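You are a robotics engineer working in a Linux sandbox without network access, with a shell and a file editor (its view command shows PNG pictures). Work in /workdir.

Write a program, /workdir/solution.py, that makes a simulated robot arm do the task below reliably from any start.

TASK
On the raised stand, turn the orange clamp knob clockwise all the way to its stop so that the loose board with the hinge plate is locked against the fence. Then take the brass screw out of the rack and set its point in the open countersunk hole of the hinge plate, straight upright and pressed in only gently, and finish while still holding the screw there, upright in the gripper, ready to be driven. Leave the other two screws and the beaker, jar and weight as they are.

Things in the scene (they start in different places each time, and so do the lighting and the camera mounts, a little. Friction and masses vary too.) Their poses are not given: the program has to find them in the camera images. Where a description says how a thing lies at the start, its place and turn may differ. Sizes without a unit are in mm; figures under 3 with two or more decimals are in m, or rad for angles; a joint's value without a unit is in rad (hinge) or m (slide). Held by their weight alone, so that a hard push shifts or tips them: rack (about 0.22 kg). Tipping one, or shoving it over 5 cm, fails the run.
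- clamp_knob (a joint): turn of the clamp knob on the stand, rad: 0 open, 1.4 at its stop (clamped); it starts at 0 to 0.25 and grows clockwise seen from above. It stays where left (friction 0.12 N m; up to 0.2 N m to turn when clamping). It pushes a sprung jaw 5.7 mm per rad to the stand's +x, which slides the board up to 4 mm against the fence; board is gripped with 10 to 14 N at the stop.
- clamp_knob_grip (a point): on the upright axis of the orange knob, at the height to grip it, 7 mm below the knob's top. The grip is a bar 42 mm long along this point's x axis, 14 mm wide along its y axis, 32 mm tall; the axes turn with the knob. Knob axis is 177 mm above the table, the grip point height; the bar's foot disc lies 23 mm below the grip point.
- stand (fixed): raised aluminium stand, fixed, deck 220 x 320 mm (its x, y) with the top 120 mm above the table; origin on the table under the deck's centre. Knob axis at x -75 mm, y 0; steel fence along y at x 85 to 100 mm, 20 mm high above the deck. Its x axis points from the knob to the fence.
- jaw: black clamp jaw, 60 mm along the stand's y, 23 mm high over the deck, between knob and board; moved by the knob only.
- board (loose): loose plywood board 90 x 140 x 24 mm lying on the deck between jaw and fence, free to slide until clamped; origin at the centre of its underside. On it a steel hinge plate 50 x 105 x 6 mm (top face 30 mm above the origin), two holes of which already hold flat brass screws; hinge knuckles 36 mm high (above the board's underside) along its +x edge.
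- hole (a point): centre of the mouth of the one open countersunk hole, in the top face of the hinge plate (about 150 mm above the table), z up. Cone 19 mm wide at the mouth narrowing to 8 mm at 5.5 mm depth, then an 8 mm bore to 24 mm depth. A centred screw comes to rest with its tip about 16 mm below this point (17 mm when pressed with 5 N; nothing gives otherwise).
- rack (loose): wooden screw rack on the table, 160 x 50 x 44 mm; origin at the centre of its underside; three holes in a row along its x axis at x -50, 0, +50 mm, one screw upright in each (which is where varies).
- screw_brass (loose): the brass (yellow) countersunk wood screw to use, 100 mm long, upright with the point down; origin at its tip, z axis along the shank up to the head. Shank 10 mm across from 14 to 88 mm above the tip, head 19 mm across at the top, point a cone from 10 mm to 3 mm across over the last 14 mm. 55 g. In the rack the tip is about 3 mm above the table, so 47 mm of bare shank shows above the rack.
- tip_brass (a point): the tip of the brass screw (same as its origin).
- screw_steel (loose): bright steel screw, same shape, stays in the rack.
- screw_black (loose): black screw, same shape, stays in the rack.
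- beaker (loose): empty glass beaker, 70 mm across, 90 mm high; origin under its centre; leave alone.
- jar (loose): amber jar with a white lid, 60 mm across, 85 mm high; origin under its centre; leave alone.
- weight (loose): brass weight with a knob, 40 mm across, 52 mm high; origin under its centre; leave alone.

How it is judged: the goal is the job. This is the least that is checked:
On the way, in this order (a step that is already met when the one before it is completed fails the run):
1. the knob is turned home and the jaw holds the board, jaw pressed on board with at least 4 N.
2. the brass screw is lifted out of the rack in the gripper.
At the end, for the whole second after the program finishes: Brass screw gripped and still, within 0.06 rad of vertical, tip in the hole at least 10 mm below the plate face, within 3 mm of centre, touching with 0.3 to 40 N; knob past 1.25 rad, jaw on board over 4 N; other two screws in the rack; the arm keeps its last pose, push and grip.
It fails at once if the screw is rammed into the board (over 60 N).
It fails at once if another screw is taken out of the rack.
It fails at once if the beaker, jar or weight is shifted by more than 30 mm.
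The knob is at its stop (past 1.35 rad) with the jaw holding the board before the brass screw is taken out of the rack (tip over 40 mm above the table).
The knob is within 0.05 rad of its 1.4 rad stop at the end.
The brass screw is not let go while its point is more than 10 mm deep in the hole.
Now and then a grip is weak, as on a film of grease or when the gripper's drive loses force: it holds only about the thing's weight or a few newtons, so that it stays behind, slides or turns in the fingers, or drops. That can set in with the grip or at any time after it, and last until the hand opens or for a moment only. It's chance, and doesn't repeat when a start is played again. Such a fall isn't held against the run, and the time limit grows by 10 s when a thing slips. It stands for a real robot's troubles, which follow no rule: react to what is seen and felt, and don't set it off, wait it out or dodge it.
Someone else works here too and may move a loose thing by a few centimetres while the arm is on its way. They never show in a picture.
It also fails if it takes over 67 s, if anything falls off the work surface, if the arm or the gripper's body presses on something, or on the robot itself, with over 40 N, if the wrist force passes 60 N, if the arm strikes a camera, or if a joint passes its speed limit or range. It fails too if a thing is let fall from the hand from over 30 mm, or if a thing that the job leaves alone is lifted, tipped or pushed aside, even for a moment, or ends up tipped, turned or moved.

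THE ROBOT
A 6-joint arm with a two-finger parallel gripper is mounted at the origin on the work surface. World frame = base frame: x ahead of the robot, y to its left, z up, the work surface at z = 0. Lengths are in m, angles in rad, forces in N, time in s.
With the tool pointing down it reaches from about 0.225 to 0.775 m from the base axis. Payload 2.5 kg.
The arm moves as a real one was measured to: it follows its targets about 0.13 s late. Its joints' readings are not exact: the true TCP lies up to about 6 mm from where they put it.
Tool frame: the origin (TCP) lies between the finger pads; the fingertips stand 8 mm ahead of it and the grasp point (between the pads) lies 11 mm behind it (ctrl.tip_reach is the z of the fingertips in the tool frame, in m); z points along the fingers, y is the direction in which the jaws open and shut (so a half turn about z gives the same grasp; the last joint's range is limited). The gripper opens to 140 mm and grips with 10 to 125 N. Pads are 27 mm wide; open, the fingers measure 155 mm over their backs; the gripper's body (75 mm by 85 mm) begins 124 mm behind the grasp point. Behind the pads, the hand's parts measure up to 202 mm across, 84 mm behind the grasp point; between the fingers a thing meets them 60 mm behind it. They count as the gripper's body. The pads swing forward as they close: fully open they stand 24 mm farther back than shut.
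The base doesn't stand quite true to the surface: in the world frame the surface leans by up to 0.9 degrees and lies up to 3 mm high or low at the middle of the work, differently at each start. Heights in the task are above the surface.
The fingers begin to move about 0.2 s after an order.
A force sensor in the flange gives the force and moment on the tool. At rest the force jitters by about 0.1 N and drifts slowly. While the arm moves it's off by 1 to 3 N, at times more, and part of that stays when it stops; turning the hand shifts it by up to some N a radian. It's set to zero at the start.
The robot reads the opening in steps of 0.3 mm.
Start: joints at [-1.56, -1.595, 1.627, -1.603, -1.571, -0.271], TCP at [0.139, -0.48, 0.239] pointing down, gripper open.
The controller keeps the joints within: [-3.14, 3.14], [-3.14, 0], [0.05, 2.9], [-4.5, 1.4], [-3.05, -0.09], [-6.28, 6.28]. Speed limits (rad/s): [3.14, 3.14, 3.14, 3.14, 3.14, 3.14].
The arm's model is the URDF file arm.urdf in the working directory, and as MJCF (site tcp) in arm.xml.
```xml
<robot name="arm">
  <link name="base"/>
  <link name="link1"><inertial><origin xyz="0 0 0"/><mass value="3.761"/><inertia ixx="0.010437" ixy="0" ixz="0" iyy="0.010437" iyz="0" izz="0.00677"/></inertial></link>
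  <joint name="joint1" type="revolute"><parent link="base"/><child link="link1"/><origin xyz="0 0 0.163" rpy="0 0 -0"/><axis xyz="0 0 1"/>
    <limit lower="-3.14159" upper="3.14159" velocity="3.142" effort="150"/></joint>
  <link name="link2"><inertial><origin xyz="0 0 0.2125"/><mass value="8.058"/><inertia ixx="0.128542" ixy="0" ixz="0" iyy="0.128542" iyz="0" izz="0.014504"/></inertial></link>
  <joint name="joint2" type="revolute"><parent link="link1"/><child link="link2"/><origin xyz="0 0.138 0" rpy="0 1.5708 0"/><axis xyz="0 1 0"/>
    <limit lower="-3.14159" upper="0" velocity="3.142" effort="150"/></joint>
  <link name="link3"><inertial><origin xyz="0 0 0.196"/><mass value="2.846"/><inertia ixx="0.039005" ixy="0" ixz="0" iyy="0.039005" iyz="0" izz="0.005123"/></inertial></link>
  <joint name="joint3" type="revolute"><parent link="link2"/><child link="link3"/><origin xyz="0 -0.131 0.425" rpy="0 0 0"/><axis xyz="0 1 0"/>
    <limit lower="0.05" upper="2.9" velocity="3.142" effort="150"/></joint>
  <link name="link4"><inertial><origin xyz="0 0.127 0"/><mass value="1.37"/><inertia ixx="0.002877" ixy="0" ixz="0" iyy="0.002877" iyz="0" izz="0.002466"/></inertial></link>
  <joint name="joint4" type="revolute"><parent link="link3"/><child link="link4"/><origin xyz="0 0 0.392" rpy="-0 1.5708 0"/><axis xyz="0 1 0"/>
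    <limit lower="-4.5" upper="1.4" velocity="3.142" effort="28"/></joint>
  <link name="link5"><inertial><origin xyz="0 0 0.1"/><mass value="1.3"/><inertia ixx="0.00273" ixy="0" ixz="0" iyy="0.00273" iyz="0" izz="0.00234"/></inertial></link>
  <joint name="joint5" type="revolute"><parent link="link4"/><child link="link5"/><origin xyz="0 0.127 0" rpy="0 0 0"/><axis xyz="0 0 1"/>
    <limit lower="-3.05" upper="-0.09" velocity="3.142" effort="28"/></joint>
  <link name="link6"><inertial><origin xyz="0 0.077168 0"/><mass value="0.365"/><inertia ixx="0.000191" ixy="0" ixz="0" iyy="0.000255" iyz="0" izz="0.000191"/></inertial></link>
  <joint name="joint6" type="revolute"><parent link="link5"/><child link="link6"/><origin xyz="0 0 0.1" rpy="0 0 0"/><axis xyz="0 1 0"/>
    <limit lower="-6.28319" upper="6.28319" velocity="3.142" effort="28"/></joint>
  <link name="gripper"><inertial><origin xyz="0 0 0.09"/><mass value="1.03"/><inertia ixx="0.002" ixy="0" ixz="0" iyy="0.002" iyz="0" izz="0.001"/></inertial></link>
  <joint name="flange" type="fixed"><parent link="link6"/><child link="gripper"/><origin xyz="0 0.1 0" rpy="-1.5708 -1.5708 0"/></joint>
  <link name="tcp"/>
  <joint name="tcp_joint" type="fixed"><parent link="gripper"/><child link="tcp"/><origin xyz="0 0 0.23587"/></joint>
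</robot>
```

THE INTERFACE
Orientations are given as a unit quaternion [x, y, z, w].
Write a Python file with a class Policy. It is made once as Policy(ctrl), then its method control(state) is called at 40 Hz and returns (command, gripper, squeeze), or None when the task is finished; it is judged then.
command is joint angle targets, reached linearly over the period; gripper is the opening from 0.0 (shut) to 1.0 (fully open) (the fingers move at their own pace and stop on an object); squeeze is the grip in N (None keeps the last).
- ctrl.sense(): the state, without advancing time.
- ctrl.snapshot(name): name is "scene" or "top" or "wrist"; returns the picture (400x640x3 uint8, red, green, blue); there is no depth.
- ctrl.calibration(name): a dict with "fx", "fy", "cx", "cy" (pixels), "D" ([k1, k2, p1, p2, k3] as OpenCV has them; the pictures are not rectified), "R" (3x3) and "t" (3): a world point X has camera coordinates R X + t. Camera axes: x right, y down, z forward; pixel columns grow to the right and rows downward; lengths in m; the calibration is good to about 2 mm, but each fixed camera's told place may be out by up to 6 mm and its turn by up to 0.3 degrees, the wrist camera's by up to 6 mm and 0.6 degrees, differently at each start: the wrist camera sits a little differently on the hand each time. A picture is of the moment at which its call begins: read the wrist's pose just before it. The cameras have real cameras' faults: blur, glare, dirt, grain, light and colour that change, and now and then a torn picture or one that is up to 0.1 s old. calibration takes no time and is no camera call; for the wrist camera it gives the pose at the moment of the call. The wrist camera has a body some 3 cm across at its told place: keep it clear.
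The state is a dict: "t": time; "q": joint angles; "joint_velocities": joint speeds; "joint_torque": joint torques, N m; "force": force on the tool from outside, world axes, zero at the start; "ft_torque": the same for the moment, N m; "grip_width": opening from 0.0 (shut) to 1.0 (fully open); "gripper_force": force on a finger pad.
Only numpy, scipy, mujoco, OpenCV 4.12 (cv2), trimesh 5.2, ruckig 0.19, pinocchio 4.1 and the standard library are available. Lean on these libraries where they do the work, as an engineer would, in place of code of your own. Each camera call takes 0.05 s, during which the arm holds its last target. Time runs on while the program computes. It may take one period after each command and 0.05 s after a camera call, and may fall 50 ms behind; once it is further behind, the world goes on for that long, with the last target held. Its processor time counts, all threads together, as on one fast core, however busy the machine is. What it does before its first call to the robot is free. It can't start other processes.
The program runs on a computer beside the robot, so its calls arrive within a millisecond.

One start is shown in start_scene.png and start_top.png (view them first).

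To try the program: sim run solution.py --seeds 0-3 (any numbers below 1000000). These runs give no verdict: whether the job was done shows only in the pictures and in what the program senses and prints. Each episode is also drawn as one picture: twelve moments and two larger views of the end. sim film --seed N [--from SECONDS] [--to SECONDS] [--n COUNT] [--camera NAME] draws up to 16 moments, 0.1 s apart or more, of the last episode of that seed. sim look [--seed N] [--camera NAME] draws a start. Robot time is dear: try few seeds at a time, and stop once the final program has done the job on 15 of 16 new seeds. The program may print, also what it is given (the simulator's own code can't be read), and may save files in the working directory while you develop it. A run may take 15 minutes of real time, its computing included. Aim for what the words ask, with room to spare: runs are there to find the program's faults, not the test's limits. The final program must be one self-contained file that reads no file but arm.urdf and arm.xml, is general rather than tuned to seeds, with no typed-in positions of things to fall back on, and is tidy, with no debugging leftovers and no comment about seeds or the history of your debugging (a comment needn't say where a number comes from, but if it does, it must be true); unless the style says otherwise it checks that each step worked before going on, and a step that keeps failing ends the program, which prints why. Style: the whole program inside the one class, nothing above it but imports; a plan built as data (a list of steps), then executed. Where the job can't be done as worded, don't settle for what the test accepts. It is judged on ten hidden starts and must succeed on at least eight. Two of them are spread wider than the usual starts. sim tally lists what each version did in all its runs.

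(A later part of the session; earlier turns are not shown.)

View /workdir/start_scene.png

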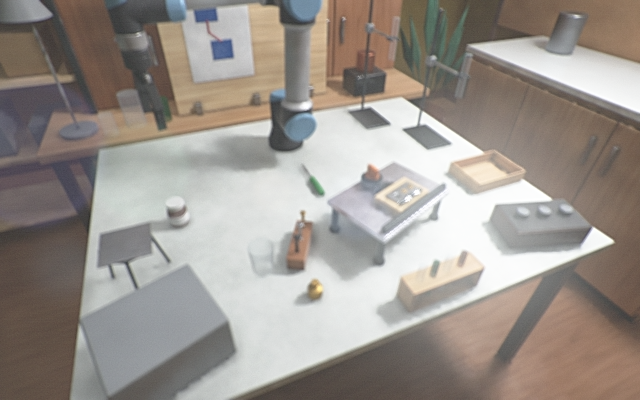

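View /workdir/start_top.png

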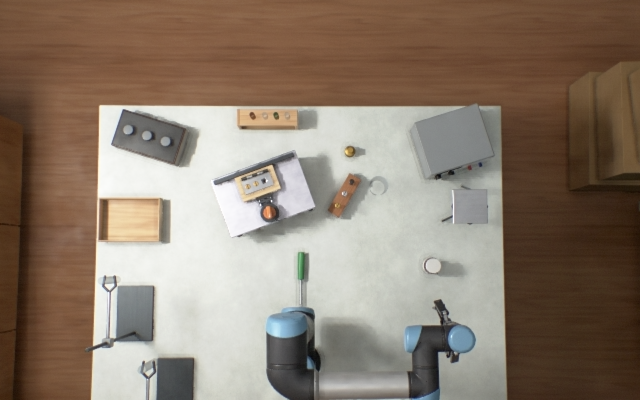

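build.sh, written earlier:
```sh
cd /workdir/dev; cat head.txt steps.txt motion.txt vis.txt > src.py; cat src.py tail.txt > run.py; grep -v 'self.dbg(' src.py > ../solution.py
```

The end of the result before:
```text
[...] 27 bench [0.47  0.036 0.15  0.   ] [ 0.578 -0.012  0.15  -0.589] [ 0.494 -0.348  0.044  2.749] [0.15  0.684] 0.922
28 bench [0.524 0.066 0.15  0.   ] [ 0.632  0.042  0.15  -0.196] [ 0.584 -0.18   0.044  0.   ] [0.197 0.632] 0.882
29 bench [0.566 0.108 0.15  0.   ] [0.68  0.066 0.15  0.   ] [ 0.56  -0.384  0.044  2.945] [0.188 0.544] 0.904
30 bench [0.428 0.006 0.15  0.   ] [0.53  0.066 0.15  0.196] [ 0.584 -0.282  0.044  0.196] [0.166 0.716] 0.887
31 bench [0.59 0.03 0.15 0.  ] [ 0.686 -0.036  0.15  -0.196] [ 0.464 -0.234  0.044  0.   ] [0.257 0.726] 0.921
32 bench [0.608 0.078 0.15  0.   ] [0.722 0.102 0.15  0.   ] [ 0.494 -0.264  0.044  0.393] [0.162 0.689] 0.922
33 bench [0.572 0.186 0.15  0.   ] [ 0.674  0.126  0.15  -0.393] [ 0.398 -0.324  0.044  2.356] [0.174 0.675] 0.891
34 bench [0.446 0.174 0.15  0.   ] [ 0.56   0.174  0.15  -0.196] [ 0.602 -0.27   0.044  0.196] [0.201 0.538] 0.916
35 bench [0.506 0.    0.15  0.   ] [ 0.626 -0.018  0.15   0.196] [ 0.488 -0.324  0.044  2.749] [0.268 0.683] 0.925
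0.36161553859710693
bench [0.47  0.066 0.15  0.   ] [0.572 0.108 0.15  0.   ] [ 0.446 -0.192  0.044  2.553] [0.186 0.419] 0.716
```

```bash
cd /workdir; sed -i 's/np.linspace(-0.18, 0.18, 7)/np.linspace(-0.3, 0.3, 11)/; s/stand_score > 0.15/stand_score > 0.22/' dev/vis.txt; sh dev/build.sh; sim run dev/run.py --seeds 8-11 > out.txt; grep -vE ' (board|knob|rack) \[|>>' out.txt
```

```text
seed 8: ran (27.45 s, 0.23 s of it while the program computed)
  peaks (forces smoothed over 0.04 s; joint_speed as a share of its limit): {'wrist_N': 4.5, 'joint_speed': 0.57}
  printed:
    0.00 bench [0.404 0.126 0.15  0.   ] [0.518  0.132  0.15   0.1963] [ 0.536  -0.312   0.044   2.9452] [0.1896 0.5169] 0.9002
    4.10 mount [0.0011 0.0003 0.    ]
    6.45 knob grip 0.0125 30.8712
    8.40 stop 1.4296 [-9.3236 -1.4065  0.07   -0.3485  0.108   0.491 ] 0.0125 31.1773
    10.55 clamp 1.4 0.1153 -0.0095
    12.25 head [0.0259 0.1374 0.2246 0.8998 0.0194 0.0366] [ 0.5381 -0.3098  0.0989  0.    ] 1.0
    12.32 head [0.0225 0.1318 0.2228 0.9071 0.0206 0.0324] [ 0.5381 -0.3099  0.0989  0.    ] 1.0
    13.97 head [-0.0003  0.0372  0.2277  0.8675  0.0046  0.0581] [ 0.5367 -0.3098  0.0991  0.    ] 0.7812
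    14.05 head [-0.0007  0.0541  0.2276  0.8663  0.0052  0.0648] [ 0.5366 -0.3098  0.0992  0.    ] 0.7812
    15.85 screw grip 0.0157 48.5316
    16.15 head [0.1939 0.7753] [ 0.5364 -0.3098  0.0992  0.    ] 0.5312
    16.15 head [0.1911 0.7785] [ 0.5364 -0.3098  0.099   0.    ] 0.5312
    16.23 head [0.1909 0.7782] [ 0.5363 -0.3097  0.0992  0.    ] 0.5
    16.23 head [0.1943 0.7719] [ 0.5363 -0.3098  0.0993  0.    ] 0.5
    16.98 head [0.1902 0.7776] [ 0.5363 -0.3098  0.1191  0.    ] 0.5
    16.98 head [0.1841 0.7782] [ 0.5364 -0.3097  0.119   0.    ] 0.5312
    17.05 head [0.1885 0.7757] [ 0.5363 -0.3097  0.1191  0.    ] 0.5312
    17.05 head [0.1837 0.7704] [ 0.5363 -0.3097  0.1192  0.    ] 0.5
    17.05 lift [ 0.      0.0003 -0.0289] [ 0.      0.0003 -0.029 ] 0.0157 48.546
    19.95 head [0.1092 0.7002] [0.5413 0.115  0.3089 0.    ] 0.6562
    19.95 head [0.1095 0.7015] [0.5409 0.115  0.3081 0.    ] 0.6562
    19.95 held [ 0.     -0.0018 -0.0284] [-0.0103  0.0195  0.9998] 0.9535
    20.02 head [0.1096 0.7023] [0.5412 0.115  0.309  0.    ] 0.6875
    20.02 head [0.1076 0.7029] [0.5409 0.115  0.3082 0.    ] 0.6875
    20.02 held [ 0.     -0.0018 -0.0284] [-0.0103  0.0195  0.9998] 0.9512
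    25.30 seat 0.0178 [-0.0997  0.0893  3.6227] [-0.0005  0.0021 -0.0251  0.      0.    ] -0.0103 0.0157 48.8778
    25.60 head [0.1168 0.7309] [0.5199 0.1117 0.229  0.    ] 0.6562
    25.60 head [0.1196 0.7364] [0.5201 0.1117 0.2296 0.    ] 0.6562
    25.68 head [0.133  0.7282] [0.5198 0.1116 0.2291 0.    ] 0.8125
    25.68 head [0.1307 0.7375] [0.5198 0.1115 0.2302 0.    ] 0.7188
    26.10 final [-0.0004  0.0032  0.0841] [-0.0597  0.0649  3.6056]
    data/e218868577.pkl
seed 9: ran (27.47 s, 0.15 s of it while the program computed)
  peaks (forces smoothed over 0.04 s; joint_speed as a share of its limit): {'wrist_N': 4.26, 'joint_speed': 0.57}
  printed:
    0.00 bench [0.44  0.162 0.15  0.   ] [0.518 0.252 0.15  0.589] [ 0.434  -0.336   0.044   2.7489] [0.1475 0.3194] 0.898
    4.10 mount [-0.0019 -0.0044  0.    ]
    6.45 knob grip 0.0125 31.23
    8.30 stop 1.4376 [ 4.8972 -1.0895 -1.4556  0.5377 -0.5274  0.5501] 0.0125 31.8815
    10.50 clamp 1.41 0.1156 0.0322
    12.38 head [-0.0027 -0.0579  0.0116  0.0129  0.1823  0.8401] [ 0.3854 -0.3229  0.1016  0.    ] 0.9688
    12.45 head [-0.0038 -0.0618  0.0134  0.0198  0.1821  0.8287] [ 0.3854 -0.3229  0.1017  0.    ] 1.0
    14.18 head [-0.0188 -0.0269 -0.0328  0.1105  0.1866  0.819 ] [ 0.3845 -0.3198  0.1016  0.    ] 0.9375
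    14.25 head [-0.0173 -0.0269 -0.0329  0.094   0.1833  0.8142] [ 0.3844 -0.3197  0.1016  0.    ] 0.9375
    16.05 screw grip 0.0157 48.4558
    16.35 head [0.1716 0.7841] [ 0.3862 -0.32    0.1016  0.    ] 0.5
    16.35 head [0.1703 0.7797] [ 0.386  -0.3205  0.1029  0.    ] 0.4375
    16.43 head [0.176  0.7822] [ 0.3872 -0.3197  0.1016  0.    ] 0.5625
    16.43 head [0.1719 0.779 ] [ 0.3855 -0.3212  0.1049  0.    ] 0.5
    16.50 head [0.1732 0.7864] [ 0.3865 -0.32    0.1016  0.    ] 0.5312
    16.50 head [0.1713 0.7763] [ 0.3863 -0.3206  0.1034  0.    ] 0.5312
    17.25 head [0.1685 0.7716] [ 0.3867 -0.3199  0.1215  0.    ] 0.5938
    17.25 head [0.1671 0.7654] [ 0.3862 -0.3207  0.1236  0.    ] 0.5312
    17.32 head [0.1692 0.7705] [ 0.3858 -0.3199  0.1216  0.    ] 0.4688
    17.32 head [0.1688 0.766 ] [ 0.3859 -0.3203  0.1227  0.    ] 0.5312
    17.32 lift [ 0.     -0.0017 -0.0301] [ 0.     -0.0017 -0.0304] 0.0157 48.4705
    20.55 head [0.1027 0.6987] [0.539  0.244  0.3089 0.    ] 0.8125
    20.55 head [0.1183 0.7019] [0.5397 0.2446 0.3115 0.    ] 0.7812
    20.55 held [ 0.     -0.0026 -0.0316] [0.0168 0.037  0.9992] 0.9556
    20.62 head [0.1028 0.6911] [0.5391 0.244  0.309  0.    ] 0.8438
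    20.62 head [0.1144 0.699 ] [0.5399 0.2446 0.3115 0.    ] 0.75
    20.62 held [ 0.     -0.0026 -0.0312] [0.0168 0.037  0.9992] 0.9576
    25.32 seat 0.0154 [-0.0697  0.1599  3.7886] [-0.0007  0.0016 -0.0226  0.      0.    ] 0.0168 0.0157 48.8422
    25.62 head [0.106  0.6843] [0.5216 0.2327 0.2297 0.    ] 0.7812
    25.62 head [0.1137 0.6994] [0.5219 0.2331 0.2307 0.    ] 0.7812
    25.70 head [0.1144 0.6903] [0.5216 0.2328 0.2296 0.    ] 0.75
    25.70 head [0.1178 0.703 ] [0.5218 0.233  0.2303 0.    ] 0.75
    26.12 final [-0.0017  0.0041  0.0859] [0.0044 0.1021 3.7797]
    data/e218884901.pkl
seed 10: ran (27.02 s, 0.37 s of it while the program computed)
  peaks (forces smoothed over 0.04 s; joint_speed as a share of its limit): {'wrist_N': 3.95, 'joint_speed': 0.65}
  printed:
    0.00 bench [0.518 0.09  0.15  0.   ] [ 0.62    0.042   0.15   -0.1963] [ 0.47   -0.186   0.044   2.7489] [0.2455 0.6612] 0.9295
    4.12 mount [0.0026 0.0037 0.    ]
    6.44 knob grip 0.0125 31.0575
    8.37 stop 1.4487 [-0.309   3.3071  1.3233 -0.1285  0.1446  0.5648] 0.0125 33.3403
    10.54 clamp 1.38 0.1155 -0.0297
    11.84 head [ 0.2502  0.8527  0.0415 -0.0465  0.0435  0.0337] [ 0.5194 -0.2137  0.0974  0.    ] 0.9688
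    11.92 head [ 0.2472  0.8533  0.0423 -0.0516  0.0317  0.0065] [ 0.5192 -0.2136  0.0974  0.    ] 0.9688
    13.64 head [ 0.24    0.8315 -0.003   0.0199  0.0047 -0.0165] [ 0.5155 -0.2145  0.0976  0.    ] 0.9375
    13.72 head [ 0.2404  0.8311 -0.0025  0.018   0.0087  0.0164] [ 0.5154 -0.2145  0.0978  0.    ] 0.7812
    15.52 screw grip 0.016 48.4486
    15.82 head [0.241  0.8033] [ 0.514  -0.2139  0.0977  0.    ] 0.5312
    15.82 head [0.2426 0.7914] [ 0.5141 -0.2141  0.0979  0.    ] 0.5625
    15.89 head [0.2478 0.8029] [ 0.514  -0.2138  0.0977  0.    ] 0.5625
    15.89 head [0.2474 0.7911] [ 0.5139 -0.214   0.098   0.    ] 0.5
    16.64 head [0.2485 0.8297] [ 0.514  -0.2138  0.1176  0.    ] 0.5312
    16.64 head [0.2473 0.8152] [ 0.5139 -0.214   0.1178  0.    ] 0.5625
    16.72 head [0.2485 0.8297] [ 0.5139 -0.2137  0.1177  0.    ] 0.5312
    16.72 head [0.2474 0.8193] [ 0.5139 -0.2139  0.1179  0.    ] 0.5312
    16.72 lift [ 0.      0.0015 -0.029 ] [ 0.      0.0016 -0.0291] 0.016 48.4598
    19.54 head [0.2603 0.8211] [0.6442 0.0128 0.3089 0.    ] 0.5938
    19.54 head [0.2608 0.8252] [0.6437 0.0129 0.3075 0.    ] 0.6562
    19.54 held [ 0.     -0.0005 -0.0276] [-0.0124  0.0154  0.9998] 0.9569
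    19.62 head [0.2585 0.8178] [0.6442 0.0128 0.3089 0.    ] 0.5938
    19.62 head [0.2606 0.8255] [0.6436 0.013  0.3075 0.    ] 0.5938
    19.62 held [ 0.     -0.0006 -0.0278] [-0.0124  0.0154  0.9998] 0.9543
    24.87 seat 0.0175 [-0.009   0.0777  3.7106] [ 0.0003  0.0012 -0.0249  0.     -0.    ] -0.0124 0.016 48.8021
    25.17 head [0.287  0.8303] [0.6208 0.0152 0.2268 0.    ] 0.75
    25.17 head [0.2864 0.8218] [0.6218 0.015  0.2296 0.    ] 0.6875
    25.24 head [0.2816 0.8288] [0.6212 0.015  0.2268 0.    ] 0.6875
    25.24 head [0.2802 0.8168] [0.621  0.0149 0.2283 0.    ] 0.625
    25.67 final [0.0004 0.0022 0.086 ] [-0.0364  0.0167  3.7238]
    data/e218868827.pkl
seed 11: ran (28.38 s, 0.53 s of it while the program computed)
  peaks (forces smoothed over 0.04 s; joint_speed as a share of its limit): {'wrist_N': 15.2, 'joint_speed': 0.73}
  printed:
    0.00 bench [0.47  0.204 0.15  0.   ] [ 0.584  0.174  0.15  -0.589] [ 0.476  -0.294   0.044   2.7489] [0.1139 0.5625] 0.9159
    4.53 mount [ 0.0042 -0.0047  0.    ]
    6.86 knob grip 0.0125 30.385
    8.93 stop 1.4387 [-9.2264 -3.34    4.4679 -1.0996  1.7432  0.5473] 0.0125 31.6087
    11.18 clamp 1.4 0.1155 0.033
    12.96 head [-0.007   0.1137  0.2061  0.8146 -0.0062 -0.0213] [ 0.4913 -0.2965  0.0926  0.    ] 1.0
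    13.03 head [-0.0101  0.0943  0.2042  0.8176 -0.0076 -0.0112] [ 0.4913 -0.2966  0.0927  0.    ] 1.0
    14.71 head [0.0213 0.0629 0.2159 0.8069 0.0255 0.219 ] [ 0.49   -0.2966  0.0936  0.    ] 0.7188
    14.78 head [0.0136 0.0634 0.2142 0.8055 0.0199 0.1761] [ 0.49   -0.2967  0.0938  0.    ] 0.7188
    16.56 screw grip 0.016 48.433
    16.86 head [0.2368 0.7768] [ 0.4914 -0.2974  0.0938  0.    ] 0.625
    16.86 head [0.2373 0.7804] [ 0.4915 -0.2972  0.0932  0.    ] 0.625
    16.93 head [0.2386 0.7709] [ 0.4915 -0.2975  0.0937  0.    ] 0.6562
    16.93 head [0.2393 0.7764] [ 0.4916 -0.2972  0.0932  0.    ] 0.6562
    17.68 head [0.2343 0.7817] [ 0.4913 -0.2973  0.1136  0.    ] 0.6875
    17.68 head [0.2348 0.7796] [ 0.4913 -0.2971  0.1133  0.    ] 0.6875
    17.76 head [0.2371 0.7815] [ 0.4913 -0.2973  0.1137  0.    ] 0.6875
    17.76 head [0.2347 0.7818] [ 0.4914 -0.2971  0.1132  0.    ] 0.6875
    17.76 lift [ 0.     -0.0016 -0.0286] [ 0.     -0.0014 -0.0287] 0.016 48.4454
    20.51 head [0.2485 0.794 ] [0.6076 0.1462 0.3089 0.    ] 0.6562
    20.51 head [0.2497 0.7986] [0.6068 0.1464 0.3071 0.    ] 0.625
    20.51 held [ 0.     -0.0019 -0.0275] [-0.0091  0.0126  0.9999] 0.9469
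    20.58 head [0.2389 0.7902] [0.6077 0.1462 0.3089 0.    ] 0.7188
    20.58 head [0.2445 0.7891] [0.6069 0.1466 0.3068 0.    ] 0.5625
    20.58 held [ 0.     -0.002  -0.0272] [-0.0059  0.0188  0.9998] 0.9438
    26.23 seat 0.019 [-0.0928 -0.004   3.5944] [ 0.0008  0.002  -0.0263  0.     -0.    ] -0.0075 0.016 48.7395
    26.53 head [0.2463 0.8065] [0.5879 0.1558 0.2207 0.    ] 0.7812
    26.53 head [0.2387 0.8037] [0.5884 0.1557 0.2222 0.    ] 0.75
    26.61 head [0.2542 0.8201] [0.5879 0.1563 0.2207 0.    ] 0.7188
    26.61 head [0.2573 0.8178] [0.5882 0.156  0.2226 0.    ] 0.6562
    27.03 final [0.002  0.0024 0.0839] [-0.1236  0.0451  3.6458]
    data/e218881243.pkl
seed 8 drawn, picture: /workdir/pics/film_8_8.png
seed 9 drawn, picture: /workdir/pics/film_8_9.png
seed 10 drawn, picture: /workdir/pics/film_8_10.png
seed 11 drawn, picture: /workdir/pics/film_8_11.png
4 run
```

```bash
cd /workdir; cat > dev/lib.py <<'E'
import sys,pickle,cv2,numpy as np,time,glob,os
sys.path.insert(0,'dev');import src
np.set_printoptions(precision=4,suppress=True,linewidth=200)
v=src.Policy.__new__(src.Policy);v.mount=np.zeros(3)
def loud(*a):print('   ',*[x if isinstance(x,str) or x is None else np.round(np.array(x,float),4) for x in a])
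v.dbg=lambda *a:None
def view(c):
    for n in ('mount','board','rack','knob','held','pose'):setattr(v,n,None if c[n] is None else c[n].copy())
    return v.make_view(c['img'],c,c['tool'],c['name']=='wrist')
def files():return sorted(glob.glob('data/e*.pkl'),key=os.path.getmtime)[3:]
def load(f):return pickle.load(open(f,'rb'))
def mont(I,n):
    I=list(I)
    while len(I)%n:I.append(I[0]*0)
    cv2.imwrite('m.png',np.vstack([np.hstack(I[k:k+n]) for k in range(0,len(I),n)])[...,::-1])
def norm(i):return np.clip(i*(240/np.percentile(i,98)),0,255).astype('u1')
E
cat > dev/t3.py <<'E'
from lib import *
I=[]
for f in files():
    L,P,_=load(f)
    for c in (P[1],P[4]):
        w=view(c);b=v.see_board(w)
        u=np.arange(-150,150)*1e-4+5e-5;x,y=np.meshgrid(-u*4/3,-u,indexing='ij');x,y=np.meshgrid(-(np.arange(-200,200)*1e-4+5e-5),-u,indexing='ij')
        i=norm(v.sample(w,np.stack([x,y-.025,x*0-.0055],-1)@v.turn(b[3]).T+b[:3]));cv2.circle(i,(150,200),40,(255,0,0));I.append(i)
    H=[c for c in P if c['held'] is not None]
    for c in (H[0],H[-8],H[-1]):I.append(cv2.resize(norm(c['img'][190:290,277:352]),None,fx=4,fy=4,interpolation=cv2.INTER_CUBIC))
mont(I,5)
E
python dev/t3.py
```

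View /workdir/m.png

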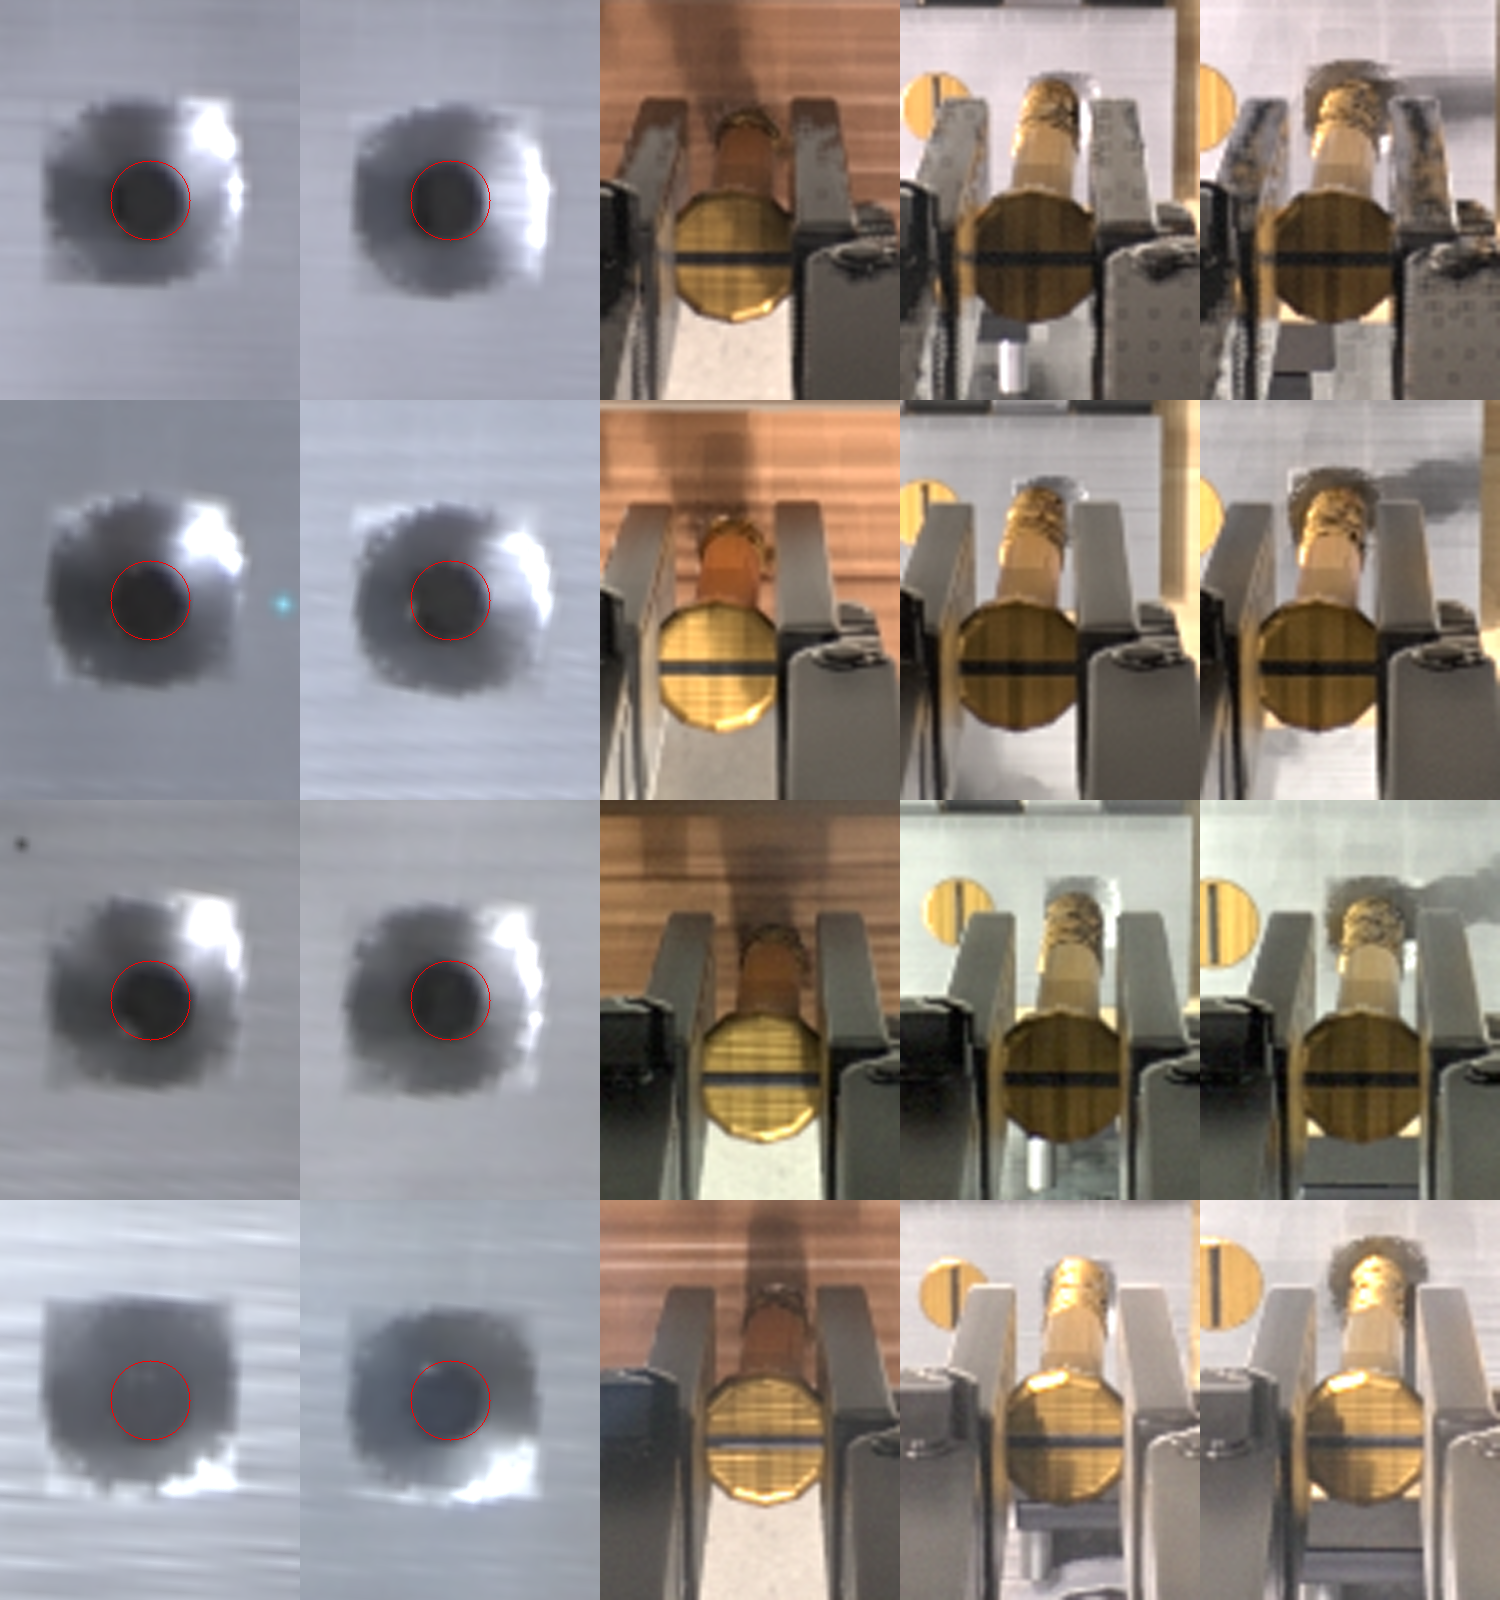

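```bash
cd /workdir; python - <<'E'
def sub(s,a,b):
    assert s.count(a)==1,(s.count(a),a);return s.replace(a,b)
def between(s,a,b,new):
    i=s.index(a);j=s.index(b,i+1) if b else len(s);return s[:i]+new+s[j:]
h=open('dev/head.txt').read()
h=sub(h,"KNOB_TO_BOARD = 0.113","KNOB_TO_BOARD = 0.115")
h=sub(h,"    SCREW_LENGTH = 0.100\n","    SCREW_LENGTH = 0.100\n    LYING_SLOPE = 0.053     # a lying screw rests on its head's rim and the end of its shank\n")
open('dev/head.txt','w').write(h)

m=open('dev/motion.txt').read()
m=between(m,"    def travel(","    def wait(",'''    def travel(self, place, yaw, ahead=0.0):
        """Rise clear of everything, then go where `place` lies `ahead` on the camera's side."""
        height = self.TRAVEL_Z if self.held is None else self.CARRY_Z
        if self.pose[2] < height - 0.02:
            yield from self.move_to_height(height, speed=0.3)
        spot = place[:2] - ahead * self.turn(yaw)[:2, 0]
        spot *= min(1.0, (self.REACH[1] - 0.02) / np.linalg.norm(spot))
        yield from self.move(np.r_[spot, height, yaw, 0.0])

''')
open('dev/motion.txt','w').write(m)

v=open('dev/vis.txt').read()
v=between(v,"    def find_edges(","        pose = np.array(pose)",'''    def find_edges(self, view, points, normals, hue, reach):
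        """Where along each normal `hue` falls most steeply (None: any change), and by how much."""
        step = 0.0002
        offsets = np.arange(-reach - 0.002, reach + 0.002, step)
        profiles = self.sample(view, points[:, None] + offsets[:, None] * normals[:, None])
        slope = ndimage.gaussian_filter1d(profiles, 0.0007 / step, axis=1, order=1)
        fall = np.linalg.norm(slope, axis=-1) if hue is None else -slope @ hue
        fall[:, abs(offsets) > reach] = 0
        return offsets[fall.argmax(1)], fall.max(1)

    def fit_outline(self, view, outline, pose, hue, free, first_reach=0.007):
        """Refine the `free` parts of (x, y, z, yaw); also the share of the outline that fits."""
''')
v=sub(v,"(0.007, 0.003, 0.002)","(first_reach, 0.003, 0.002)")
v=sub(v,"    # An outline has",'''    def head_pattern(self, x, y):
        return self.in_disc(x, y, self.HEAD_RADIUS), self.in_disc(x, y, 0.015)

    def shank_end_pattern(self, x, y):
        return self.in_disc(np.maximum(x, 0), y, 0.0052), self.in_box(x - 0.003, y, 0.008, 0.009)

    def lying_screw_pattern(self, x, y):
        """A screw seen from the side, its point towards +x."""
        radius = np.interp(x, [-0.048, -0.038, 0.036, 0.05], [self.HEAD_RADIUS, 0.005, 0.005, 0.0015])
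        return self.in_box(x, y, 0.05, np.float32(radius)), self.in_box(x, y, 0.064, 0.019)

    # An outline has''')
v=between(v,"    def see_brass_head(","    def point_on(",'''    def find_brass_head(self, view, places, spread):
        """Rough centre of the top of the brass screw's head, if it is near one of `places`."""
        found = []
        for place in places:
            rough, score = self.search(view, place, (spread, spread), 0.001, self.YELLOW,
                                       self.head_pattern, 0.016)
            _, yellow = self.plan_view(view, rough[:3], (0.006, 0.006), 0.001, self.YELLOW)
            found.append((np.median(yellow), score, rough[:3]))
        yellow, score, head = max(found, key=lambda f: f[0])
        self.dbg('head', np.array([f[:2] for f in found]).ravel())
        return head if yellow > 0.04 and score > 0.45 else None

    def see_racked_screw(self, view):
        """(x, y, z) of the brass head in the rack and the rack's yaw, or None."""
        rack = self.see_rack(view)
        if rack is None:
            return None
        self.rack = rack
        places = [self.point_on(rack, x, 0.0, self.RACK_HEAD_Z - self.RACK_Z) for x in self.RACK_HOLES_X]
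        head = self.find_brass_head(view, places, 0.008)
        if head is None:
            return None
        outline = self.circle_outline(0.0, self.HEAD_RADIUS, 0.0, -0.002)
        pose, share = self.fit_outline(view, outline, np.r_[head, rack[3]], self.YELLOW, [0, 1], 0.004)
        self.dbg('head', pose, share)
        return pose if share > 0.4 else None

    def see_held_head(self, view):
        """The held screw's head in the tool frame, taking any slip to be along the fingers."""
        position, rotation = view.tool
        camera, head = rotation.T @ (view.centre - position), self.held[0]

        def on_slip_line(point):
            ray = rotation.T @ (point - view.centre)
            return view.centre + (point - view.centre) * (head[0] - camera[0]) / ray[0]

        rough = self.find_brass_head(view, [position + rotation @ (head + [0.002, 0.0, 0.0])], 0.011)
        if rough is None:
            return None
        outline = self.circle_outline(0.0, self.HEAD_RADIUS, 0.0, -0.002, 64)
        arcs = outline[abs(outline[:, 2]) > 0.6]       # the pads hide and mirror the rest
        pose, share = self.fit_outline(view, arcs, np.r_[on_slip_line(rough), self.pose[3]], None,
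                                       [0, 1], 0.003)
        seen = rotation.T @ (on_slip_line(pose[:3]) - position)
        self.dbg('heldhead', seen, share)
        return seen * [1, 0, 1] if share > 0.5 and abs(seen[1]) < 0.006 else None

    def see_held_screw(self, view):
        """Head and tip of the screw hanging in the fingers, in the tool frame, or None."""
        head = self.see_held_head(view)
        if head is None:
            return None
        position, rotation = view.tool
        expected = position + rotation @ (head + [0.0, 0.0, self.SCREW_LENGTH - 0.014])
        end, score = self.search(view, expected, (0.024, 0.024), 0.0006, self.WARM,
                                 self.shank_end_pattern, 0.0144, [self.pose[3]])
        axis = rotation.T @ (end[:3] - position) - head
        axis /= np.linalg.norm(axis)
        self.dbg('held', head, axis, score)
        if score < 0.6 or abs(axis[1]) > 0.08:
            return None
        return np.array([head, head + self.SCREW_LENGTH * axis])

    def find_fallen_screw(self, view):
        """Rough pose of the brass screw lying on the table or on the deck, or None."""
        cell, angles = 0.004, np.arange(20) * np.pi / 20
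        middle = (self.rack[:2] + self.board[:2]) / 2
        deck = np.r_[self.point_on(np.r_[self.knob[:3], self.board[3]], 0.075, 0.0, 0.0), self.board[3]]
        levels = {False: self.rack[2] - self.RACK_Z, True: self.board[2] - self.PLATE_Z + self.DECK_Z}

        def over(grid, pose, half_x, half_y):
            local = (grid - pose[:3]) @ self.turn(pose[3])
            return self.in_box(local[..., 0], local[..., 1], half_x, half_y) > 0

        found = []
        for on_deck, level in levels.items():
            grid, warm = self.plan_view(view, np.r_[middle, level + 0.007], (0.36, 0.512), cell, self.WARM)
            free = ((over(grid, deck, 0.11, 0.16) == on_deck)
                    & ~over(grid, self.board, 0.045, 0.07) & ~over(grid, self.rack, 0.08, 0.025)
                    & (np.linalg.norm(grid[..., :2], axis=-1) < self.REACH[1]))
            scores = self.correlate(warm, cell, self.lying_screw_pattern, 0.068, angles) * free
            found.append(self.best_match(grid, scores, angles))
        pose, score = max(found, key=lambda f: f[1])
        self.dbg('fallen', *[np.r_[f] for f in found])
        return pose if score > 0.5 else None

    def see_fallen_screw(self, view):
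        """(x, y, z) of the lying screw's middle and the yaw from its head to its point, or None."""
        pose = self.screw
        coarse = np.add.outer([0.0, np.pi], np.linspace(-0.4, 0.4, 9)).ravel()
        for spread, cell, turns in ((0.04, 0.0015, coarse), (0.004, 0.001, np.linspace(-0.06, 0.06, 9))):
            pose, score = self.search(view, pose[:3], (spread, spread), cell, self.WARM,
                                      self.lying_screw_pattern, 0.068, pose[3] + turns)
        self.dbg('lying', pose, score)
        return pose if score > 0.6 else None

''')
v=sub(v,'''        a, i, j = np.unravel_index(scores.argmax(), scores.shape)
''','''        return self.best_match(grid, scores, angles)

    @staticmethod
    def best_match(grid, scores, angles):
        a, i, j = np.unravel_index(scores.argmax(), scores.shape)
''')
v=between(v,"        def best(grid","        angles = np.r_[angles - np.pi",'''        grid, racks = scores(self.RACK_Z, self.RED, self.rack_pattern, 0.115, angles)
        rack, rack_score = self.best_match(grid, racks, angles)
''')
v=v.replace("= best(","= self.best_match(")
open('dev/vis.txt','w').write(v)

s=open('dev/steps.txt').read()
s=sub(s,"yield from self.travel(self.home)","yield from self.travel(self.home, self.home[3])")
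s=sub(s,"self.travel(np.r_[spot, 0.25, yaw, 0.0])","self.travel(spot, yaw)")
s=between(s,"        spot = np.r_[(self.knob","        seen = yield","        yield from self.travel((self.knob + self.board) / 2, self.pose[3], 0.03 + 0.015 * self.attempt)\n")
s=sub(s,"        self.attempt = 0 ","""        self.fallen = False         # whether the screw is taken from where it fell, not the rack
        self.slot = None            # x, along the rack, of the brass screw's hole
        self.unloaded = None        # wrench with the screw's point in free air
        self.attempt = 0 """)
s=sub(s,"(self.lift_screw, 3, self.grip_screw)","(self.lift_screw, 3, self.locate_screw)")
s=between(s,"    def locate_screw(",None,'''    def locate_screw(self):
        """Find the brass screw in the rack or, failing that, where it has fallen."""
        if self.pose[2] < self.TRAVEL_Z - 0.02:
            yield from self.move_to_height(self.TRAVEL_Z)
        self.opening, self.fallen = 0.1, False
        yaw = self.nearest(self.rack[3] + np.pi / 2, self.home[3])
        yield from self.travel(self.rack, yaw, (0.05, 0.1, 0.01)[self.attempt % 3])
        self.screw = yield from self.measure(self.see_racked_screw)
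        if self.screw is not None:
            return
        yield from self.travel(self.home, self.home[3])
        view = self.snapshot(("scene", "top")[self.failures % 2 == 0])
        bench = self.see_bench(view)
        if bench is not None and np.linalg.norm((bench[2] - self.rack)[:2]) > 0.04:
            self.rack = bench[2]
            raise self.Failed("the rack has been moved")
        if self.slot is None:
            raise self.Failed("the brass screw was not seen in the rack")
        self.screw = self.find_fallen_screw(view)
        if self.screw is not None:
            yield from self.travel(self.screw, self.nearest(self.screw[3] + np.pi / 2, self.home[3]), 0.066)
            self.screw = yield from self.measure(self.see_fallen_screw)
        if self.screw is None:
            raise self.Failed("the brass screw is not in the rack, nor lying free on the table or deck")
        self.fallen = True

    def grip_screw(self):
        yield from self.grip_fallen_screw() if self.fallen else self.grip_racked_screw()

    def grip_racked_screw(self):
        """Grip the head from above. The jaws open along the rack, clear of what stands beside it."""
        self.opening = 0.04
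        for _ in range(3):
            yaw = self.nearest(self.screw[3] + np.pi / 2, self.pose[3])
            above = np.r_[self.point_on(self.screw, 0.0, 0.0, 0.025), yaw, 0.0]
            yield from self.move_to_height(max(above[2], self.pose[2]))
            yield from self.move(np.r_[above[:2], self.pose[2], above[3:]])
            yield from self.move(above)
            self.screw = yield from self.measure(self.see_racked_screw)
            if self.screw is None:
                raise self.Failed("the brass screw is not under the hand")
            if np.linalg.norm(self.screw[:2] - above[:2]) > 0.007:
                continue
            yield from self.move(np.r_[self.screw[:2], self.screw[2] + 0.018, yaw, 0.0])
            yield from self.move_to_height(self.screw[2] - self.GRIP_DEPTH, speed=0.06, guard=6.0)
            rack = yield from self.measure(self.see_rack)
            if rack is None or np.linalg.norm((rack - self.rack)[:2]) < 0.005:
                break
            self.screw[:2] += (rack - self.rack)[:2]
        else:
            raise self.Failed("the rack keeps moving")
        along = self.turn(self.rack[3])[:, 0] @ (self.screw - self.rack)[:3]
        self.slot = min(self.RACK_HOLES_X, key=lambda x: abs(x - along))
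        yield from self.close_on("the screw's head", 0.011, 0.022, self.SCREW_SQUEEZE)
        self.held = np.array([[0.0, 0.0, z - self.GRIP_DEPTH] for z in (0.0, self.SCREW_LENGTH)])

    def grip_fallen_screw(self):
        """Grip the shank with the hand leaning towards the head, so that it can be stood up."""
        self.opening = 0.032
        pose = np.r_[self.point_on(self.screw, -0.016, 0.0, 0.010),
                     self.nearest(self.screw[3], self.home[3], 2 * np.pi), -0.45]
        rotation = self.orientation(pose)
        corner = rotation @ [-self.PAD_HALF_WIDTH, 0.0, self.ctrl.tip_reach]
        pose[:3] -= corner
        yield from self.move(np.r_[pose[:2], self.pose[2], pose[3:]])
        yield from self.move_to_height(pose[2] + 0.035, speed=0.15, guard=8.0)
        yield from self.move(pose, speed=0.04, guard=5.0)
        yield from self.wait(0.3)
        rest = self.wrench()
        while (self.wrench(2) - rest)[2] < 2.5:
            if self.pose[2] < pose[2] - 0.032:
                raise self.Failed("no surface was felt under the screw")
            yield from self.step_to(self.pose - [0.0, 0.0, 0.01 * self.PERIOD, 0.0, 0.0])
        touch = self.forward(self.state["q"])[0]
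        self.dbg('touch', touch[2] + corner[2], self.screw[2] - 0.007)
        yield from self.move_to_height(touch[2] + 0.0025)
        yield from self.close_on("the screw's shank", 0.004, 0.013, self.SCREW_SQUEEZE)
        middle = np.r_[self.screw[:2], touch[2] + corner[2] + 0.007, self.screw[3]]
        ends = [self.point_on(middle, x, 0.0, -x * self.LYING_SLOPE) for x in (-0.05, 0.05)]
        self.held = (ends - self.pose[:3]) @ rotation

    def close_on(self, what, narrowest, widest, squeeze):
        """Close the fingers and check the opening and the force; let go again if either is wrong."""
        opening = self.opening
        yield from self.set_fingers(0.0, squeeze)
        self.dbg('grip', self.width(), self.state['gripper_force'])
        if not narrowest < self.width() < widest or self.grip_is_slack():
            yield from self.set_fingers(opening)
            raise self.Failed(f"the fingers did not close firmly on {what}")

    def grip_is_slack(self):
        return self.state["gripper_force"] < self.squeeze / 3

    def lift_screw(self):
        """Lift a little, see that the screw comes along, then draw it clear."""
        start = self.pose
        yield from self.move_to_height(start[2] + 0.02, speed=0.1, guard=8.0)
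        slid = False
        if not self.fallen:
            head = yield from self.measure(self.see_held_head)
            slid = head is not None and head[2] - self.held[0, 2] > 0.008
        if slid or self.grip_is_slack():
            self.held = None
            yield from self.move_to_height(start[2] + 0.002, speed=0.03)
            yield from self.set_fingers(0.04)
            raise self.Failed("the grip is weak", None if self.fallen else self.grip_screw)
        yield from self.move_to_height(self.CARRY_Z, speed=0.3)

    def carry_screw(self):
        """Bring the screw over the plate; measure the hole, and how the screw sits in the hand."""
        hole = self.hole()
        if self.fallen:
            yield from self.travel(hole, np.arctan2(hole[1], hole[0]) - 1.8, 0.09)
        else:
            yield from self.travel(hole, self.board[3] - 0.3 * self.failures, -0.018)
            held = yield from self.measure(self.see_held_screw)
            if held is not None:
                self.held = held
            elif self.failures == 0:
                raise self.Failed("the screw was not seen in the fingers")
        board = yield from self.measure(self.see_board)
        if board is not None:
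            self.board = board
        elif self.failures == 0:
            raise self.Failed("the board was not seen")

    def seat_screw(self):
        """Set the point in the hole. If the screw slides in the fingers, grip it afresh in the rack."""
        firm = yield from self.insert(self.hole(), self.SEAT_DEPTH)
        if self.tip_depth(self.hole()) < self.SEAT_DEPTH - 0.007:
            raise self.Failed("the point did not enter the bore")
        if firm and not self.grip_is_slack():
            return
        can_carry = self.tip_force()[2] > 1.5
        if can_carry and not self.fallen and self.state["t"] < 36:
            yield from self.return_screw()
            raise self.Failed("the grip is weak", self.grip_screw)
        print("The grip is weak and the screw cannot be taken back: squeezing harder.")
        yield from self.set_fingers(0.0, 2 * self.SCREW_SQUEEZE)

    def return_screw(self):
        """Stand the screw in its hole in the rack and let go."""
        yield from self.move_to_height(self.pose[2] + 0.03, speed=0.05)
        yield from self.travel(self.hole(), self.pose[3], -0.018)
        held = yield from self.measure(self.see_held_screw)
        yaw = self.nearest(self.rack[3] + np.pi / 2, self.home[3])
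        yield from self.travel(self.point_on(self.rack, self.slot, 0.0, 0.0), yaw)
        rack = yield from self.measure(self.see_rack)
        if held is None or rack is None:
            raise self.Failed("the screw cannot be aimed at the rack")
        self.held, self.rack = held, rack
        mouth = self.point_on(rack, self.slot, 0.0, 0.0)
        yield from self.insert(mouth, 0.034)
        if self.tip_depth(mouth) < 0.03:
            raise self.Failed("the screw did not go back into the rack")
        self.held = None
        yield from self.set_fingers(0.04)

    def check_screw(self):
        """See that the head stands over the hole, shifting it there if not, and feel the push."""
        if not self.fallen:
            for last in (False, False, True):
                offset = yield from self.measure(self.see_head_over_hole)
                self.dbg('final', offset, self.tip_force())
                if offset is None:
                    print("The seated screw could not be seen; it is checked by touch only.")
                    break
                if offset[2] > self.SCREW_LENGTH - 0.010:
                    raise self.Failed("the screw stands too high")
                lean = np.linalg.norm(offset[:2]) / offset[2]
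                if lean < (0.04 if last else 0.025):
                    break
                if last:
                    raise self.Failed(f"the screw leans by {lean:.3f} rad")
                yield from self.move(self.pose - np.r_[0.7 * offset[:2], 0.0, 0.0, 0.0], speed=0.01)
        yield from self.wait(0.2)
        push = self.tip_force()[2]
        if not 0.3 < push < 3 * self.PRESS:
            raise self.Failed(f"the screw is pressed with {push:.1f} N")
        print(f"Done: the screw is held in the hole, pressed with {push:.1f} N.")

    # ------------------------------------------------------------------ setting the point

    def hole(self):
        return self.point_on(self.board, 0.0, self.HOLE_Y, 0.0)

    def tip_depth(self, mouth):
        position, rotation = self.forward(self.state["q"])
        return (mouth - position - rotation @ self.held[1])[2]

    def tip_force(self):
        """Force on the screw's point. Its level part comes from the moment, which is steadier."""
        load = self.wrench(3) - self.unloaded
        lever = self.orientation(self.pose) @ (self.held[1] + [0.0, 0.0, self.FLANGE_TO_TCP])
        level = (np.array([load[4], -load[3]]) + lever[:2] * load[2]) / lever[2]
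        return np.r_[level, load[2]]

    def insert(self, mouth, depth):
        """Lower the screw upright into a hole, yielding sideways. True once it bears the push."""
        axis = self.held[1] - self.held[0]
        tilt = np.arctan2(axis[0], axis[2])
        pose = np.r_[mouth + [0.0, 0.0, 0.012 if self.fallen else 0.007], self.pose[3],
                     tilt if abs(tilt) > 0.025 else 0.0]
        pose[:3] -= self.orientation(pose) @ self.held[1]
        if np.linalg.norm((pose - self.pose)[:2]) > 0.025:
            yield from self.move(np.r_[pose[:2], self.pose[2], pose[3:]])
        yield from self.move(pose, speed=0.12, guard=8.0)
        yield from self.wait(0.4)
        self.unloaded = self.wrench()
        steady = 0
        for _ in range(round(8.0 / self.PERIOD)):
            force, to_go = self.tip_force(), depth - self.tip_depth(mouth)
            steady = steady + 1 if abs(force[2] - self.PRESS) < 1.0 else 0
            if steady > 12 or to_go < (-0.014 if self.fallen else -0.007):
                break
            level = np.clip(0.002 * force[:2], -0.008, 0.008)
            if force[2] < 1.5 and to_go > 0.005:
                down = 0.012
            else:
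                down = np.interp(force[2] - self.PRESS, [-2.5, -1.0, 0.0, 8.0], [0.004, 0.001, 0.0, -0.004])
            yield from self.step_to(self.pose + self.PERIOD * np.r_[level, -down, 0.0, 0.0])
        yield from self.wait(0.2)
        self.dbg('seat', steady, self.tip_depth(mouth), self.tip_force(), self.pose - pose, tilt, self.width(), self.state['gripper_force'])
        return self.tip_force()[2] > self.PRESS - 1.5

''')
s=between(s,"        yield from self.set_fingers(0.0, 30.0)","    def turn_knob","""        yield from self.close_on("the knob's bar", 0.009, 0.018, 30.0)

""")
s=sub(s,"            self.attempt = begun[index]\n","            self.attempt, self.failures = begun[index], failed[index]\n")
s=sub(s,"has been begun before\n","has been begun before\n        self.failures = 0           # and how often it has failed\n")
s=sub(s,'("scene", "top")[self.failures % 2 == 0]','("top", "scene")[self.failures % 2]')
open('dev/steps.txt','w').write(s)
v=open('dev/vis.txt').read()
v=sub(v,"    def find_fallen_screw(",'''    def see_head_over_hole(self, view):
        """The held screw's head relative to the mouth of the hole, or None."""
        head, board = self.see_held_head(view), self.see_board(view)
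        if head is None or board is None:
            return None
        return view.tool[0] + view.tool[1] @ head - self.point_on(board, 0.0, self.HOLE_Y, 0.0)

    def find_fallen_screw(''')
open('dev/vis.txt','w').write(v)
E
sed -i 's/TRAVEL_Z = 0.245/TRAVEL_Z = 0.250/' dev/head.txt; sh dev/build.sh
cat > dev/t4.py <<'E'
from lib import *
v.dbg=lambda *a:a[0]=='heldhead' and print(np.round(a[1][1:]*1e3,1),round(a[2],2),end=' ')
for f in files():
    L,P,_=load(f);print('\n',f)
    for c in P:
        if c['held'] is not None:v.see_held_head(view(c))
E
python dev/t4.py
```

```text

 data/e218868577.pkl
[ -0.5 -30.2] 0.63 [ -0.1 -30.6] 0.68 [ -0.9 -29.8] 0.63 [ -1.  -29.7] 0.63 [ -1.  -30.4] 0.84 [ -1.  -30.4] 0.84 [ -1.  -30.5] 0.84 [ -1.  -30.5] 0.87 [ -0.8 -30.1] 0.97 [ -0.9 -30.1] 0.92 [ -0.9 -30.2] 0.92 [ -0.8 -29.9] 0.97 
 data/e218868827.pkl
[  0.6 -28.6] 0.55 [  0.6 -28.7] 0.47 [  0.6 -28.6] 0.55 [  0.5 -28.5] 0.55 [  0.5 -29.5] 0.92 [  0.5 -29.6] 0.92 [  0.5 -29.6] 0.92 [  0.5 -29.6] 0.92 [  0.6 -29.6] 0.82 [  0.6 -29.4] 0.82 [  0.6 -29.5] 0.84 [  0.5 -29.4] 0.82 
 data/e218881243.pkl
[ -0.5 -32.5] 0.71 [ -0.6 -32.3] 0.68 [ -0.5 -32. ] 0.68 [ -0.5 -32.1] 0.66 [ -1.9 -30. ] 1.0 [ -1.8 -29.9] 0.97 [ -1.9 -29.9] 1.0 [ -1.9 -30. ] 1.0 [ -2.1 -29.6] 0.95 [ -2.  -29.6] 0.95 [ -2.1 -29.8] 0.97 [ -2.  -29.6] 0.97 
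 data/e218884901.pkl
[ -1.2 -35.7] 0.55 [ -1.2 -35.7] 0.53 [ -1.2 -35.8] 0.55 [ -0.8 -31.2] 0.29 [ -1.1 -31.4] 0.26 [ -1.3 -31.5] 0.66 [ -1.3 -31.5] 0.63 [ -1.3 -31.4] 0.61 [ -1.5 -31. ] 0.74 [ -1.1 -31.2] 0.68 [ -1.  -31.5] 0.76 [ -1.  -31.3] 0.71 [ -1.  -31.4] 0.76
```

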